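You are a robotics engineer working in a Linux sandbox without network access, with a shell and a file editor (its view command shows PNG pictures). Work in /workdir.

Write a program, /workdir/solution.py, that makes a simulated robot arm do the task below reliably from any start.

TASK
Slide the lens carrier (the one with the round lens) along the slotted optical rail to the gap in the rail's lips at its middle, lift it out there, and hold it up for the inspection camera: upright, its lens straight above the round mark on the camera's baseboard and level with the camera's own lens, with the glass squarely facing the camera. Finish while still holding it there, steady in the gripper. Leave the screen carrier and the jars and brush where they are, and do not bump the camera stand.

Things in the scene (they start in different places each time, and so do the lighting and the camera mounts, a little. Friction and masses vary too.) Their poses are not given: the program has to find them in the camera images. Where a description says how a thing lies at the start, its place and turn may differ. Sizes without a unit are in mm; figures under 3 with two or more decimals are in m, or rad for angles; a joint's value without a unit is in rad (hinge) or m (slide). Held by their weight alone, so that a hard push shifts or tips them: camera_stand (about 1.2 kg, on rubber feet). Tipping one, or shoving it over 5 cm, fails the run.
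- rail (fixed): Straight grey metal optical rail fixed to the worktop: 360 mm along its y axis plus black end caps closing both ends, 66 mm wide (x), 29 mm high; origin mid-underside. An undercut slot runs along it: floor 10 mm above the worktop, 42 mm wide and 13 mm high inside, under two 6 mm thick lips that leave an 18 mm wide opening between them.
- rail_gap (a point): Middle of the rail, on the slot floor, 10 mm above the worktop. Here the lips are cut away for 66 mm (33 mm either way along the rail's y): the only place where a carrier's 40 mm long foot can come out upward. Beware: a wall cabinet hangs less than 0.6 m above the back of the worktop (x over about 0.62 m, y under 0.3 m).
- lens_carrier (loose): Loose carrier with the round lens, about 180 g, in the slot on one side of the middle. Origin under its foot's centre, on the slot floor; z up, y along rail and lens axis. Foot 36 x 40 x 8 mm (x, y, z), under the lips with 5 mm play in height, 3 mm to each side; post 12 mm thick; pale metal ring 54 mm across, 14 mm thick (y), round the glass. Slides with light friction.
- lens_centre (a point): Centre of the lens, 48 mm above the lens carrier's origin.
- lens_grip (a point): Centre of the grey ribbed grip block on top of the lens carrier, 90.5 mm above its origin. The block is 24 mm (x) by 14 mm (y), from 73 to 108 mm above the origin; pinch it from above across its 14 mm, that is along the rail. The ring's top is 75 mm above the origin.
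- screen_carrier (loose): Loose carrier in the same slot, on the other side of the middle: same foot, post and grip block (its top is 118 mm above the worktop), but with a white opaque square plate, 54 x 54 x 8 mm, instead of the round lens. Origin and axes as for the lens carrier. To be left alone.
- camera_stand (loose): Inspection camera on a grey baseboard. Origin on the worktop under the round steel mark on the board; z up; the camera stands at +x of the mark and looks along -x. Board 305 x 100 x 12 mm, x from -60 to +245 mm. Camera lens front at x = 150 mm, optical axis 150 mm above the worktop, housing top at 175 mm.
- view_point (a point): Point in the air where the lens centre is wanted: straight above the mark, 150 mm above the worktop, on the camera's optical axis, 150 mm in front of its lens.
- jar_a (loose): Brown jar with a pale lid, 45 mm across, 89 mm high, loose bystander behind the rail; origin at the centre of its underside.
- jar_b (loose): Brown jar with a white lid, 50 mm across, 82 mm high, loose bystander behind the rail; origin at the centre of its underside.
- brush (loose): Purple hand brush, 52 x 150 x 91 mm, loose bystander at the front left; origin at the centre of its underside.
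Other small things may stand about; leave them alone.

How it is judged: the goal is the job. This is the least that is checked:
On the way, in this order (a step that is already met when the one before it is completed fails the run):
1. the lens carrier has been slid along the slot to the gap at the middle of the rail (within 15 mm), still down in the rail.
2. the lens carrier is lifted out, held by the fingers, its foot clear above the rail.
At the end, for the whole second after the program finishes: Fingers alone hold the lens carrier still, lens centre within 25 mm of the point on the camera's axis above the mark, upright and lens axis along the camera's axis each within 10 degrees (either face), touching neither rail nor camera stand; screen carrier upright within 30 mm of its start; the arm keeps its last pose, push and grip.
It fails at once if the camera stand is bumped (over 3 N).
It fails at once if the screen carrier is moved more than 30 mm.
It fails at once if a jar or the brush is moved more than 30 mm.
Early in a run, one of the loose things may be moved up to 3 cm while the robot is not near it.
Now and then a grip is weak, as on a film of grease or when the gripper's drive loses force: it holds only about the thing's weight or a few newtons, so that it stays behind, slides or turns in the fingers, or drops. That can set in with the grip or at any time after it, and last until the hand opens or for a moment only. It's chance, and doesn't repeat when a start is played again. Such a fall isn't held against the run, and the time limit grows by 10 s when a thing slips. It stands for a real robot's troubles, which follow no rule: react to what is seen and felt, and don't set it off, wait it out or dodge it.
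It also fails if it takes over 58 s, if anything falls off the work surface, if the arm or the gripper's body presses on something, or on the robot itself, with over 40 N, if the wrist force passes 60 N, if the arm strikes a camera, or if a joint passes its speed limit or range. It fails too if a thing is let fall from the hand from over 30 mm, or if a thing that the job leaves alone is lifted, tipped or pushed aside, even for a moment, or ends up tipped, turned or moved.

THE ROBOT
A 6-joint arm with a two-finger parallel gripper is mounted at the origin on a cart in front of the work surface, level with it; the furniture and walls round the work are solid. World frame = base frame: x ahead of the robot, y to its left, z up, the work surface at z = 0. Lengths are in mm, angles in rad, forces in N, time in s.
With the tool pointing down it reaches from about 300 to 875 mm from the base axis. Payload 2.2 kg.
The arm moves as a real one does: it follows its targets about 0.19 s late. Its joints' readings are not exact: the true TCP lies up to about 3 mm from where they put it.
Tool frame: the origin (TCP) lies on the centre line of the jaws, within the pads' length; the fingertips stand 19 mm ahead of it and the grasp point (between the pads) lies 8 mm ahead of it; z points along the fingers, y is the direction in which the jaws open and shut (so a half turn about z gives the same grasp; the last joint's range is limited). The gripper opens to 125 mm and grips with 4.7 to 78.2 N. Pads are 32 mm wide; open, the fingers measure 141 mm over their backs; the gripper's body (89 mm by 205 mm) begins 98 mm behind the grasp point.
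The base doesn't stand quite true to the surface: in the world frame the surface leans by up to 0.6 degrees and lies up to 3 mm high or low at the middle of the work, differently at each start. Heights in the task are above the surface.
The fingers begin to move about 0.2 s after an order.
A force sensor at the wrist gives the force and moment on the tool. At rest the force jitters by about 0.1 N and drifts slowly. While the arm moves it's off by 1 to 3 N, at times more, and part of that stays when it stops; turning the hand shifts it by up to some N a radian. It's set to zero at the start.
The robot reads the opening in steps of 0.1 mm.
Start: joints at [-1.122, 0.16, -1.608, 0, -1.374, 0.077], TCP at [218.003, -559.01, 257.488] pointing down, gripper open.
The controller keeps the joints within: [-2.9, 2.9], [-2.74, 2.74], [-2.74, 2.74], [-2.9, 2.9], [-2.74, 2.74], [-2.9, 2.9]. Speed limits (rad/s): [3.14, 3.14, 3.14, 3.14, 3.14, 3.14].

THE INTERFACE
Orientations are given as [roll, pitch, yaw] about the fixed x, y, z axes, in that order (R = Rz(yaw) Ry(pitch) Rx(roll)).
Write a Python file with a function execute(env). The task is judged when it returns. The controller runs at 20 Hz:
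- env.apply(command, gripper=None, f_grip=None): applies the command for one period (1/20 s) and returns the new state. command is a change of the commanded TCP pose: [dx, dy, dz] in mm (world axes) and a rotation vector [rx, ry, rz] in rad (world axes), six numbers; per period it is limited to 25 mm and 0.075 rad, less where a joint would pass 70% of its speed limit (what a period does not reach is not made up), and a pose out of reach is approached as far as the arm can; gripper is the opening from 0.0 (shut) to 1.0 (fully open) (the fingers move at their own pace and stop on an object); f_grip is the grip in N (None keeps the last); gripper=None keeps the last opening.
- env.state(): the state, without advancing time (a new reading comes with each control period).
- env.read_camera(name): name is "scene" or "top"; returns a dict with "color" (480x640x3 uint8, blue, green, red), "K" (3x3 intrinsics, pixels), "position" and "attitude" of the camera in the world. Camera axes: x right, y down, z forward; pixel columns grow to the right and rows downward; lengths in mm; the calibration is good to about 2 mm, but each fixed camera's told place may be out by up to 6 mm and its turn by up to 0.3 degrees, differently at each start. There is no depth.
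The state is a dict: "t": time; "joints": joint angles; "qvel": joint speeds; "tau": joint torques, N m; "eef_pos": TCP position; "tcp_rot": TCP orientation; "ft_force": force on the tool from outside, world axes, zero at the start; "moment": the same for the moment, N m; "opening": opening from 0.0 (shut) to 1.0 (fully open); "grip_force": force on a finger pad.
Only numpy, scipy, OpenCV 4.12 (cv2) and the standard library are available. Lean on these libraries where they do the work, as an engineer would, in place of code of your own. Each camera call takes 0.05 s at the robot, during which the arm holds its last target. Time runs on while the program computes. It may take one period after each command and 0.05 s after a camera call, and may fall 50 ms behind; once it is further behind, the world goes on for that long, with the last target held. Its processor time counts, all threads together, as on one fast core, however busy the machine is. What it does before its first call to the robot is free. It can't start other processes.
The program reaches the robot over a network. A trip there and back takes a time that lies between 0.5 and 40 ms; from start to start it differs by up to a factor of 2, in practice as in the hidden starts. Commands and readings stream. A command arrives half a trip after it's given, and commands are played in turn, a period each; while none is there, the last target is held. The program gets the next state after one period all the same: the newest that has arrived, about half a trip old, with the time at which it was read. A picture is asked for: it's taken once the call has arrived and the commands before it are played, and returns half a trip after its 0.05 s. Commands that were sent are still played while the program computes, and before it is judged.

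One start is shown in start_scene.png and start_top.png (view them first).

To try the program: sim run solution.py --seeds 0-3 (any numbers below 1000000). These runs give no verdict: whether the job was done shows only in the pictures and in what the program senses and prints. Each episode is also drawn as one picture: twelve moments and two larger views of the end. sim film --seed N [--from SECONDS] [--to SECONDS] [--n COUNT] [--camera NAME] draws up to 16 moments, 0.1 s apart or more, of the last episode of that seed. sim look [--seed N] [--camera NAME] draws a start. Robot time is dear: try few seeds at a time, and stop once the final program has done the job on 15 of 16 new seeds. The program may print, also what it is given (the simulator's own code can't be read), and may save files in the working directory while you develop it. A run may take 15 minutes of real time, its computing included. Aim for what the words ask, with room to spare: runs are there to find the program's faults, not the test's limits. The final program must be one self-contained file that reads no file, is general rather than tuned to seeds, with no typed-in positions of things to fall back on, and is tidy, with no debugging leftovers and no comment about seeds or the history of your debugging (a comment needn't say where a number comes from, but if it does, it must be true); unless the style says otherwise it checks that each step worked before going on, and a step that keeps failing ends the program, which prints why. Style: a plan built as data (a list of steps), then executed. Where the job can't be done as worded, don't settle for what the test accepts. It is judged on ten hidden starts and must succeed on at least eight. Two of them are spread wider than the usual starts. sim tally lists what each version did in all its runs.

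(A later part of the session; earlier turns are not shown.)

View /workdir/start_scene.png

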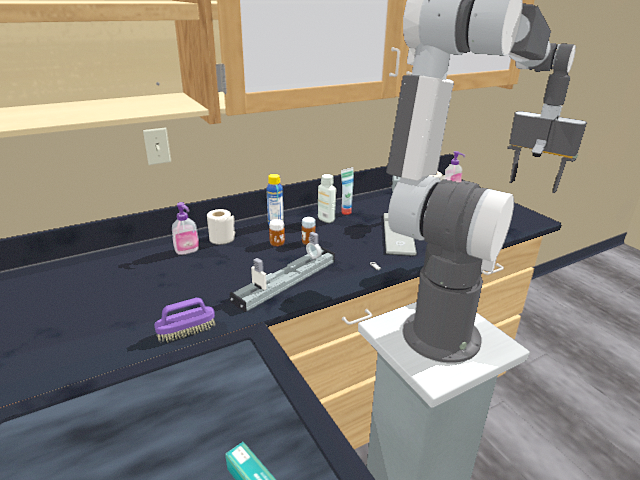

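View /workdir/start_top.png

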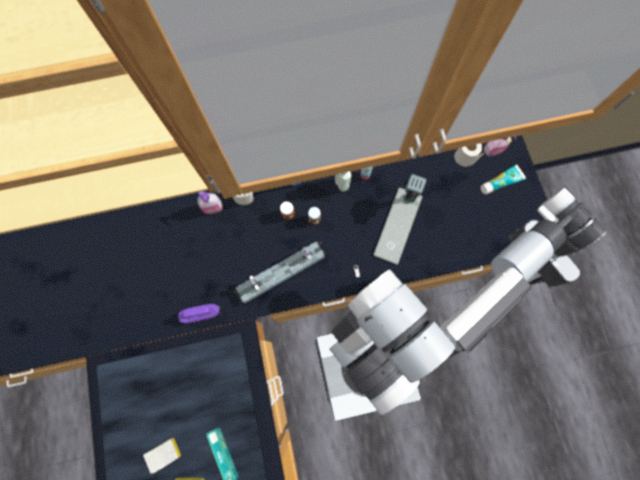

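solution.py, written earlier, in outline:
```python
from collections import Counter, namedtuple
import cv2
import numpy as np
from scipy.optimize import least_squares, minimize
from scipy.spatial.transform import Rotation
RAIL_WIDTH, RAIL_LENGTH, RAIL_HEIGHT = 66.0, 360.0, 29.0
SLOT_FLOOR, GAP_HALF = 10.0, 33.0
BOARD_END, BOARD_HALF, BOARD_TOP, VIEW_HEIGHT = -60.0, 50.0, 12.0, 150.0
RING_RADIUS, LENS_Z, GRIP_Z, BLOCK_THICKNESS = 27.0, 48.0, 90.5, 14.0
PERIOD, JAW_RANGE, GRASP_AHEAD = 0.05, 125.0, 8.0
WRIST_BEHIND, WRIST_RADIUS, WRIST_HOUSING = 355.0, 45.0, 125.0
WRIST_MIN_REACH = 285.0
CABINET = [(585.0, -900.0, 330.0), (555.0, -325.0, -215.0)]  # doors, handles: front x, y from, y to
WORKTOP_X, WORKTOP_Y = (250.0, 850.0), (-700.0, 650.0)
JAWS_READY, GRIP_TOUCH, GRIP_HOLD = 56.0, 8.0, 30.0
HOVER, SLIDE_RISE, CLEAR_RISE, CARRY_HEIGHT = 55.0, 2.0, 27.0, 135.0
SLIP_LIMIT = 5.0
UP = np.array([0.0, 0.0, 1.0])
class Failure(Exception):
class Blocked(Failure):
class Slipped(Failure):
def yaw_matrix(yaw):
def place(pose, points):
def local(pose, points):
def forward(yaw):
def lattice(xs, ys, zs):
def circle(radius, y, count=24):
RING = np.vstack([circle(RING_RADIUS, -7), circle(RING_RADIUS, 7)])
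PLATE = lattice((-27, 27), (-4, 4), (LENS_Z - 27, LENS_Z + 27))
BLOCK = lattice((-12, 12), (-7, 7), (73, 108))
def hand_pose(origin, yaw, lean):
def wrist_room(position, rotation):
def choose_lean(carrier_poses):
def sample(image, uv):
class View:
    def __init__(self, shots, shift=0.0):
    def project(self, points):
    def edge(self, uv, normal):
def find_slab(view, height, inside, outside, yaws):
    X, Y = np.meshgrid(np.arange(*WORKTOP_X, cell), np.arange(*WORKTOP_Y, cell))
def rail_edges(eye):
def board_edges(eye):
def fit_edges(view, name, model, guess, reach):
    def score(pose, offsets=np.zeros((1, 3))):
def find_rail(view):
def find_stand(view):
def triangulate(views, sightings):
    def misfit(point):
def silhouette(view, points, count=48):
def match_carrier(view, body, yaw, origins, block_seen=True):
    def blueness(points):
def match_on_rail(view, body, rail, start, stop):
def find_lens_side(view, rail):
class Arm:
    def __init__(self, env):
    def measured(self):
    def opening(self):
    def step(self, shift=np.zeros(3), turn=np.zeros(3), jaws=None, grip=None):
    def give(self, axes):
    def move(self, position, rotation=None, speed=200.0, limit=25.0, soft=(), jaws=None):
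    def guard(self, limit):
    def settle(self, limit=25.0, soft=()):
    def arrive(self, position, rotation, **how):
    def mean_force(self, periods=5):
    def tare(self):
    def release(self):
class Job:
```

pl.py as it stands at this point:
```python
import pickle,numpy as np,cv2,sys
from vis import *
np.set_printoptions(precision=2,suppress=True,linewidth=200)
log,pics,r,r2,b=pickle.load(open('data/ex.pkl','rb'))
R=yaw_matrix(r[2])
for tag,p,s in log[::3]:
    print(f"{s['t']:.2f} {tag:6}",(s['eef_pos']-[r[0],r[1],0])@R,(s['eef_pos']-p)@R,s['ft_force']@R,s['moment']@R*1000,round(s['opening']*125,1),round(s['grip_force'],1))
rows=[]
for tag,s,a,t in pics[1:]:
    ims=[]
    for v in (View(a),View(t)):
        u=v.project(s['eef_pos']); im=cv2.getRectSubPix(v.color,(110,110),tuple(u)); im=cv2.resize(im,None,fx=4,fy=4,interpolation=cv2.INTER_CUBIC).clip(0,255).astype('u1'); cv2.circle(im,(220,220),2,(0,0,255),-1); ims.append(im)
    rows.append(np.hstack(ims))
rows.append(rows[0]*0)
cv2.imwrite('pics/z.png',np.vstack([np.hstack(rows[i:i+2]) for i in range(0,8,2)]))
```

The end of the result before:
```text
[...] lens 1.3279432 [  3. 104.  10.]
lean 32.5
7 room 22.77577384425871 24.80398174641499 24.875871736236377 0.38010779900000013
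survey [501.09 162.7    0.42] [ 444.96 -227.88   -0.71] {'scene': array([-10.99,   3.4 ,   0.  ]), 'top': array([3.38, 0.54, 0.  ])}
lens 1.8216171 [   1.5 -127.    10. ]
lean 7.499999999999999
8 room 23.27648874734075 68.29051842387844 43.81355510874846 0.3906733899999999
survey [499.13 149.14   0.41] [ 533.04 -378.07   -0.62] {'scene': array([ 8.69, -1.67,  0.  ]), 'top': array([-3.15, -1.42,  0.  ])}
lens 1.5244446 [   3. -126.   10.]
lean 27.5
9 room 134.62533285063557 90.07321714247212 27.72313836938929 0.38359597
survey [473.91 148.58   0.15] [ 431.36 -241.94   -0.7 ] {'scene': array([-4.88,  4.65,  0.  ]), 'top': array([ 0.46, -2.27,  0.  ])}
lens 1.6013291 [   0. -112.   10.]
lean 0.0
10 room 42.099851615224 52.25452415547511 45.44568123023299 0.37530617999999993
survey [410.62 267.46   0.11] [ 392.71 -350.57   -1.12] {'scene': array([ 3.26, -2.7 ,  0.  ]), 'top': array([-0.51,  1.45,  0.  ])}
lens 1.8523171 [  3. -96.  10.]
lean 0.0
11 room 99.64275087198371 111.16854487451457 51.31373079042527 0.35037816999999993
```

```bash
cd /workdir; cat solution.py rec.txt > dev.py; sim run dev.py --seeds 6-9
```

```text
seed 6: ran (22.85 s, 0.46 s of it while the program computed)
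  peaks (forces smoothed over 0.04 s; joint_speed as a share of its limit): {'wrist_N': 2.71, 'joint_speed': 0.51}
  printed:
    survey [419.96 162.78   0.47] [ 509.31 -367.02   -0.65] {'scene': array([-8.92,  2.24,  0.  ]), 'top': array([3.42, 0.95, 0.  ])}
    lens 1.5835228 [  1.5 117.   10. ]
    survey 0.0
    lean 17.5
    lens 1.6270499 [  1.5 116.   10. ]
    lean 25.0
    approach 6.2333
    in hand 1.0213858 [0.65 0.   0.26]
    grip 9.2833
    slip 1.1060783 [0. 0. 1.]
    slide 11.9833
    slip 1.1864496 [-2.  0.  0.]
    weight [-0.11  0.11 -1.95]
    lift 14.6417
    slip 1.4556943 [-1.  0.  1.]
    raise 16.1417
    final [-0.6  -1.01 -1.63] 13.832573576455534 29.997884598711835 [-0.07 -0.19 -0.09]
    present 20.3917
    Done: the lens is held before the camera.
    after 1s 13.8 30.0 [-4.25 -2.71 -2.25] [-0.79  0.36 -1.49  0.44 -1.37 -1.82]
    key 119461
seed 7: ran (38.03 s, 0.78 s of it while the program computed)
  peaks (forces smoothed over 0.04 s; joint_speed as a share of its limit): {'wrist_N': 2.41, 'joint_speed': 0.49}
  printed:
    survey [470.09 105.54   0.36] [ 548.41 -260.22   -0.75] {'scene': array([ 8.85, -0.98,  0.  ]), 'top': array([-3.47, -2.09,  0.  ])}
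    lens 1.333946 [  1.5 105.   10. ]
    survey 0.0
    lean 32.5
    lens 1.2997873 [ -0. 106.  10.]
    lean 27.5
    approach 6.0833
    in hand 0.9136038 [ 2.14 -1.    0.27]
    grip 9.0833
    slip 0.9058378 [ 0.  0. -5.]
    slide 11.5667
    slip 1.1561706 [ -4.  -0. -10.]
    lift failed: the carrier has moved 11 mm in the fingers
    slip 1.1133777 [ -6.  -0. -10.]
    lens 1.4462689 [ 1.5  3.  10. ]
    lean 27.5
    lens 1.4566637 [ 1.5  3.  10. ]
    lean 27.5
    approach 18.1917
    in hand 0.95663357 [-0.71  3.   -0.01]
    grip 21.1917
    slip 1.0377316 [1. 0. 0.]
    slide 22.275
    slip 1.0737016 [-8. -0. -5.]
    lift failed: the carrier has moved 9 mm in the fingers
    slip 1.0611616 [-8. -0. -5.]
    lens 1.4125396 [ 1.5 -1.  10. ]
    lean 27.5
    lens 1.4382575 [ 1.5  0.  10. ]
    lean 27.5
    approach 29.0333
    in hand 0.9384716 [-0.78  4.    1.01]
    grip 32.0833
    slip 1.0360496 [ 1. -0.  1.]
    slide 33.2167
    slip 1.0295837 [-7.  0. -5.]
    lift failed: the carrier has moved 9 mm in the fingers
    Stopping: lift keeps failing.
    after 1s 13.8 30.0 [-3.48  0.44 -2.15] [ 0.28 -0.48 -2.48  0.06 -0.66 -0.11]
    key 116526
seed 8: ran (22.04 s, 0.51 s of it while the program computed)
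  peaks (forces smoothed over 0.04 s; joint_speed as a share of its limit): {'wrist_N': 3.24, 'joint_speed': 0.31}
  printed:
    survey [501.08 162.55   0.42] [ 444.85 -228.04   -0.71] {'scene': array([-11.03,   3.67,   0.  ]), 'top': array([3.31, 0.33, 0.  ])}
    lens 1.8290676 [   1.5 -126.    10. ]
    survey 0.0
    lean 7.499999999999999
    lens 1.7784066 [  -1.5 -123.    10. ]
    lean 7.499999999999999
    approach 5.7833
    in hand 1.4307984 [ 0.73 -2.    0.38]
    grip 9.0833
    slip 1.3299496 [ 1. -0. -2.]
    slide 11.9833
    slip 1.3558496 [-1. -0. -3.]
    weight [ 0.33  0.21 -2.21]
    lift 14.6333
    slip 1.5689152 [ 0.  0. -1.]
    raise 16.1333
    final [ 0.68  1.91 -1.82] 13.832573576455534 29.998944103717804 [-0.09 -0.07 -0.12]
    present 19.5833
    Done: the lens is held before the camera.
    after 1s 13.8 30.0 [ 6.22  3.28 -1.65] [-0.46 -0.05 -1.92  0.13 -1.23 -1.36]
    key 104332
seed 9: ran (37.7 s, 0.79 s of it while the program computed)
  peaks (forces smoothed over 0.04 s; joint_speed as a share of its limit): {'wrist_N': 2.38, 'joint_speed': 0.26}
  printed:
    survey [499.2  149.12   0.41] [ 532.9  -378.03   -0.61] {'scene': array([ 8.69, -1.79,  0.  ]), 'top': array([-3.11, -1.32,  0.  ])}
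    lens 1.5162421 [   3. -126.   10.]
    survey 0.0
    lean 27.5
    lens 1.5793608 [   3. -126.   10.]
    lean 32.5
    approach 5.2083
    in hand 1.2714468 [-1.79  1.    0.32]
    grip 8.2083
    slip 1.1691921 [ 0.  0. -1.]
    slide 11.0417
    slip 1.2683517 [-4. -0. -4.]
    lift failed: the carrier has moved 6 mm in the fingers
    slip 1.2808261 [-4. -0. -4.]
    lens 1.7237298 [ 1.5  1.  10. ]
    lean 32.5
    lens 1.7268553 [ 1.5  1.  10. ]
    lean 32.5
    approach 17.875
    in hand 1.1500833 [ 0.65 -0.    0.21]
    grip 20.875
    slip 1.150172 [-1. -0.  0.]
    slide 22.0083
    slip 1.2454028 [-4.  0. -4.]
    lift failed: the carrier has moved 6 mm in the fingers
    slip 1.2378571 [-1. -0. -2.]
    lens 1.6887417 [ 1.5  0.  10. ]
    lean 32.5
    lens 1.6895595 [ 1.5  0.  10. ]
    lean 32.5
    approach 28.7583
    in hand 1.1195962 [ 0.43  1.   -0.01]
    grip 31.7583
    slip 1.1661818 [-1.  0.  0.]
    slide 32.8917
    slip 1.2781299 [-5.  0. -4.]
    lift failed: the carrier has moved 6 mm in the fingers
    Stopping: lift keeps failing.
    after 1s 13.8 30.0 [-2.35  2.23 -1.89] [ 0.35 -0.41 -2.47  0.06 -0.51 -0.1 ]
    key 108561
seed 6 drawn, picture: /workdir/pics/film_17_6.png
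seed 7 drawn, picture: /workdir/pics/film_17_7.png
seed 8 drawn, picture: /workdir/pics/film_17_8.png
seed 9 drawn, picture: /workdir/pics/film_17_9.png
4 run
```

```bash
cd /workdir; cat > sh.py <<'E'
import pickle,sys
from solution import *
np.set_printoptions(precision=2,suppress=True,linewidth=200)
log,pics=pickle.load(open(f'data/r_{sys.argv[1]}.pkl','rb'))
t0,t1,st=map(float,sys.argv[2:5])
for s in [s for s in log if t0<=s['t']<=t1][::int(st)]:
    print(f"{s['t']:.2f}",s['eef_pos'],np.degrees(s['tcp_rot']),s['ft_force'],(s['moment']*1000).round(),round(s['opening']*125,1),round(s['grip_force'],1))
ims=[]
sc=[p for p in pics if p[0]=='scene']
for k in range(2,len(sc),2):
    s=sc[k][1]; v=View([p[2] for p in sc[k:k+2]]); u=v.project(s['eef_pos']-[0,0,45])
    im=cv2.resize(cv2.getRectSubPix(v.color,(60,70),tuple(u)),None,fx=6,fy=6,interpolation=cv2.INTER_CUBIC).clip(0,255).astype('u1')
    cv2.putText(im,'%.1f'%s['t'],(5,20),0,.7,(0,255,255),2); ims.append(im)
ims=ims[:15]
while len(ims)%5: ims.append(ims[0]*0)
cv2.imwrite('pics/z.png',np.vstack([np.hstack(ims[i:i+5]) for i in range(0,len(ims),5)]))
if len(sys.argv)>5:
  tp=[p for p in pics if p[0]=='top']
  for k in range(0,len(tp)-1,2): print(find_stand(View([p[2] for p in tp[k:k+2]]))*[1,1,57.3])
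E
python3 sh.py 119461 0 0 1 1;python3 sh.py 108561 0 0 1 1; python3 sh.py 116526 7.5 15 3 1
```

View /workdir/pics/z.png

```text
[ 505.71 -367.96  -37.39]
[ 529.14 -370.58  -37.41]
[ 536.42 -376.82  -35.17]
[ 554.98 -368.91  -35.23]
[ 554.98 -368.91  -35.23]
[ 554.94 -368.92  -35.27]
7.53 [429.71 203.67 107.8 ] [-180.    -27.53   20.42] [-3.59  0.71 -0.06] [-213.  742.   54.] 56.0 0.0
7.68 [429.65 203.63 107.63] [-180.    -27.51   20.42] [-3.25  0.69 -0.09] [-227.  749.   58.] 56.0 0.0
7.83 [429.61 203.57 107.49] [180.   -27.49  20.42] [-3.26  0.79 -0.14] [-223.  744.   53.] 56.0 0.0
7.98 [429.59 203.53 107.4 ] [179.99 -27.49  20.42] [-3.28  0.54 -0.1 ] [-209.  746.   76.] 56.0 0.0
8.13 [429.57 203.52 107.38] [179.99 -27.48  20.42] [-3.26  0.6   0.09] [-221.  738.   55.] 48.3 0.0
8.28 [429.57 203.51 107.37] [179.99 -27.48  20.42] [-3.31  0.65  0.05] [-211.  739.   70.] 37.9 0.0
8.43 [429.57 203.51 107.36] [179.99 -27.48  20.42] [-3.5   0.67  0.06] [-210.  752.   60.] 27.4 0.0
8.58 [429.57 203.52 107.37] [179.99 -27.48  20.42] [-3.19  0.65  0.12] [-233.  730.   53.] 16.9 0.0
8.73 [429.54 203.51 107.34] [-180.    -27.48   20.4 ] [-3.57  0.43 -0.41] [-175.  794.   64.] 13.9 8.0
8.88 [429.53 203.49 107.32] [180.   -27.47  20.41] [-3.3   0.33 -0.44] [-249.  762.   35.] 13.9 4.6
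9.03 [429.55 203.5  107.34] [180.   -27.48  20.41] [-3.37  0.56 -0.22] [-228.  767.   44.] 13.9 4.0
9.32 [429.54 203.5  107.34] [180.   -27.48  20.41] [-3.43  0.51 -0.51] [-217.  755.   55.] 13.9 4.0
9.47 [429.52 203.53 107.34] [179.99 -27.47  20.43] [-3.16  0.19 -0.73] [-290.  747.   23.] 13.9 4.0
9.62 [429.62 203.64 108.4 ] [-179.99  -27.49   20.43] [-3.31  1.03 -0.41] [-259.  758.   55.] 13.9 4.0
9.77 [429.95 203.11 109.21] [-179.97  -27.51   20.44] [-3.54  1.11 -0.59] [-89. 823.  98.] 13.9 4.0
9.92 [431.19 199.29 109.28] [-179.99  -27.49   20.46] [-3.16  0.76 -0.62] [-108.  832.  104.] 13.9 4.0
10.07 [433.59 192.26 109.25] [179.99 -27.45  20.44] [-3.58  0.85 -1.  ] [-63. 789. 117.] 14.0 4.0
10.22 [436.85 182.72 109.17] [179.96 -27.39  20.42] [-4.2   1.9  -0.68] [-52. 786. 113.] 14.0 4.0
10.37 [440.8  171.55 109.1 ] [179.96 -27.36  20.41] [-4.71  1.22 -0.24] [-50. 780. 110.] 14.0 4.0
10.52 [445.21 159.37 109.04] [179.96 -27.34  20.4 ] [-3.66  0.52 -0.04] [-106.  811.  122.] 14.0 4.0
10.67 [449.87 146.91 109.42] [179.97 -27.38  20.39] [-4.07  1.36  0.06] [-134.  807.   95.] 13.9 4.0
10.82 [454.4  134.85 109.48] [179.97 -27.39  20.38] [-4.22  1.47 -0.32] [-146.  843.   97.] 13.9 4.0
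10.97 [458.69 123.98 109.62] [179.97 -27.43  20.36] [-2.77  1.3  -1.69] [-149.  831.   84.] 13.9 4.0
11.12 [462.36 114.97 109.77] [179.97 -27.49  20.35] [-3.61  1.49 -1.71] [-149.  818.   92.] 13.9 4.0
11.27 [464.95 108.76 109.76] [179.98 -27.52  20.35] [-3.86  0.37  0.23] [-140.  807.   73.] 14.0 4.0
11.42 [466.22 105.99 109.73] [179.99 -27.54  20.38] [-3.33  0.49 -0.3 ] [-99. 760.  96.] 14.0 4.0
11.57 [466.28 105.52 109.59] [179.99 -27.51  20.43] [-3.23  0.51 -0.19] [-74. 733.  93.] 14.0 4.0
11.85 [466.15 105.34 109.4 ] [179.99 -27.49  20.45] [-3.04  0.5  -0.18] [-73. 737.  94.] 14.0 4.0
12.00 [465.97 105.18 109.39] [179.99 -27.44  20.44] [-3.    0.79 -0.31] [-114.  715.   82.] 13.9 4.0
12.15 [465.49 104.98 109.91] [180.   -27.36  20.44] [-3.13  0.5  -0.94] [-219.  770.   73.] 13.9 4.0
12.30 [465.11 104.95 111.39] [-179.98  -27.32   20.43] [-3.29  0.48 -2.27] [-305.  964.   66.] 13.8 30.0
12.45 [465.68 105.19 113.95] [-179.96  -27.42   20.39] [-3.61  0.29 -1.53] [-287.  895.   65.] 13.8 30.0
12.60 [465.94 105.2  116.18] [-179.97  -27.46   20.39] [-3.14  0.41 -2.56] [-294.  922.   65.] 13.8 30.0
12.75 [466.08 105.17 117.91] [-179.99  -27.47   20.41] [-3.19  0.78 -1.91] [-289.  928.   71.] 13.8 30.0
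12.90 [466.14 105.15 118.94] [-180.    -27.48   20.41] [-3.21  0.9  -1.8 ] [-278.  928.   67.] 13.8 30.0
13.05 [465.85 105.05 119.77] [-180.    -27.43   20.41] [-3.51  0.65 -2.32] [-297.  938.   69.] 13.8 30.0
13.20 [466.   105.07 123.17] [180.   -27.45  20.41] [-3.31  0.2  -2.54] [-275.  941.   56.] 13.8 30.0
13.35 [466.28 105.15 128.14] [179.99 -27.5   20.42] [-2.87 -0.06 -1.79] [-292.  932.   56.] 13.8 30.0
13.50 [466.43 105.19 132.39] [179.99 -27.52  20.42] [-3.33  0.63 -1.84] [-288.  925.   64.] 13.8 30.0
13.65 [466.32 105.15 134.03] [179.99 -27.51  20.42] [-3.48  0.21 -1.97] [-285.  920.   53.] 13.8 30.0
13.80 [466.01 105.06 134.02] [180.   -27.46  20.41] [-3.36  0.57 -2.01] [-287.  924.   69.] 13.8 30.0
14.22 [466.13 105.09 134.27] [179.99 -27.47  20.42] [-3.44  0.46 -1.93] [-285.  928.   75.] 13.8 30.0
14.37 [467.83 105.47 133.38] [179.96 -27.68  20.42] [-2.65  0.8  -1.75] [-287.  851.   61.] 13.8 30.0
14.52 [466.74 104.99 124.91] [179.93 -27.5   20.46] [-3.81  0.65 -2.83] [-304.  960.   57.] 13.8 30.0
14.67 [465.68 104.84 118.5 ] [179.97 -27.37  20.43] [-3.68  0.7  -2.77] [-295.  970.   71.] 13.8 30.0
14.82 [466.39 105.1  117.94] [179.97 -27.49  20.43] [-3.16  0.49 -1.73] [-276.  911.   56.] 13.8 30.0
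14.97 [466.4  105.15 117.76] [179.98 -27.51  20.43] [-3.34  0.15 -1.85] [-310.  923.   64.] 13.8 30.0
[ 552.08 -258.04  -42.98]
[ 537.73 -265.71  -42.69]
[ 537.85 -265.6   -42.81]
[ 537.89 -265.55  -42.76]
```

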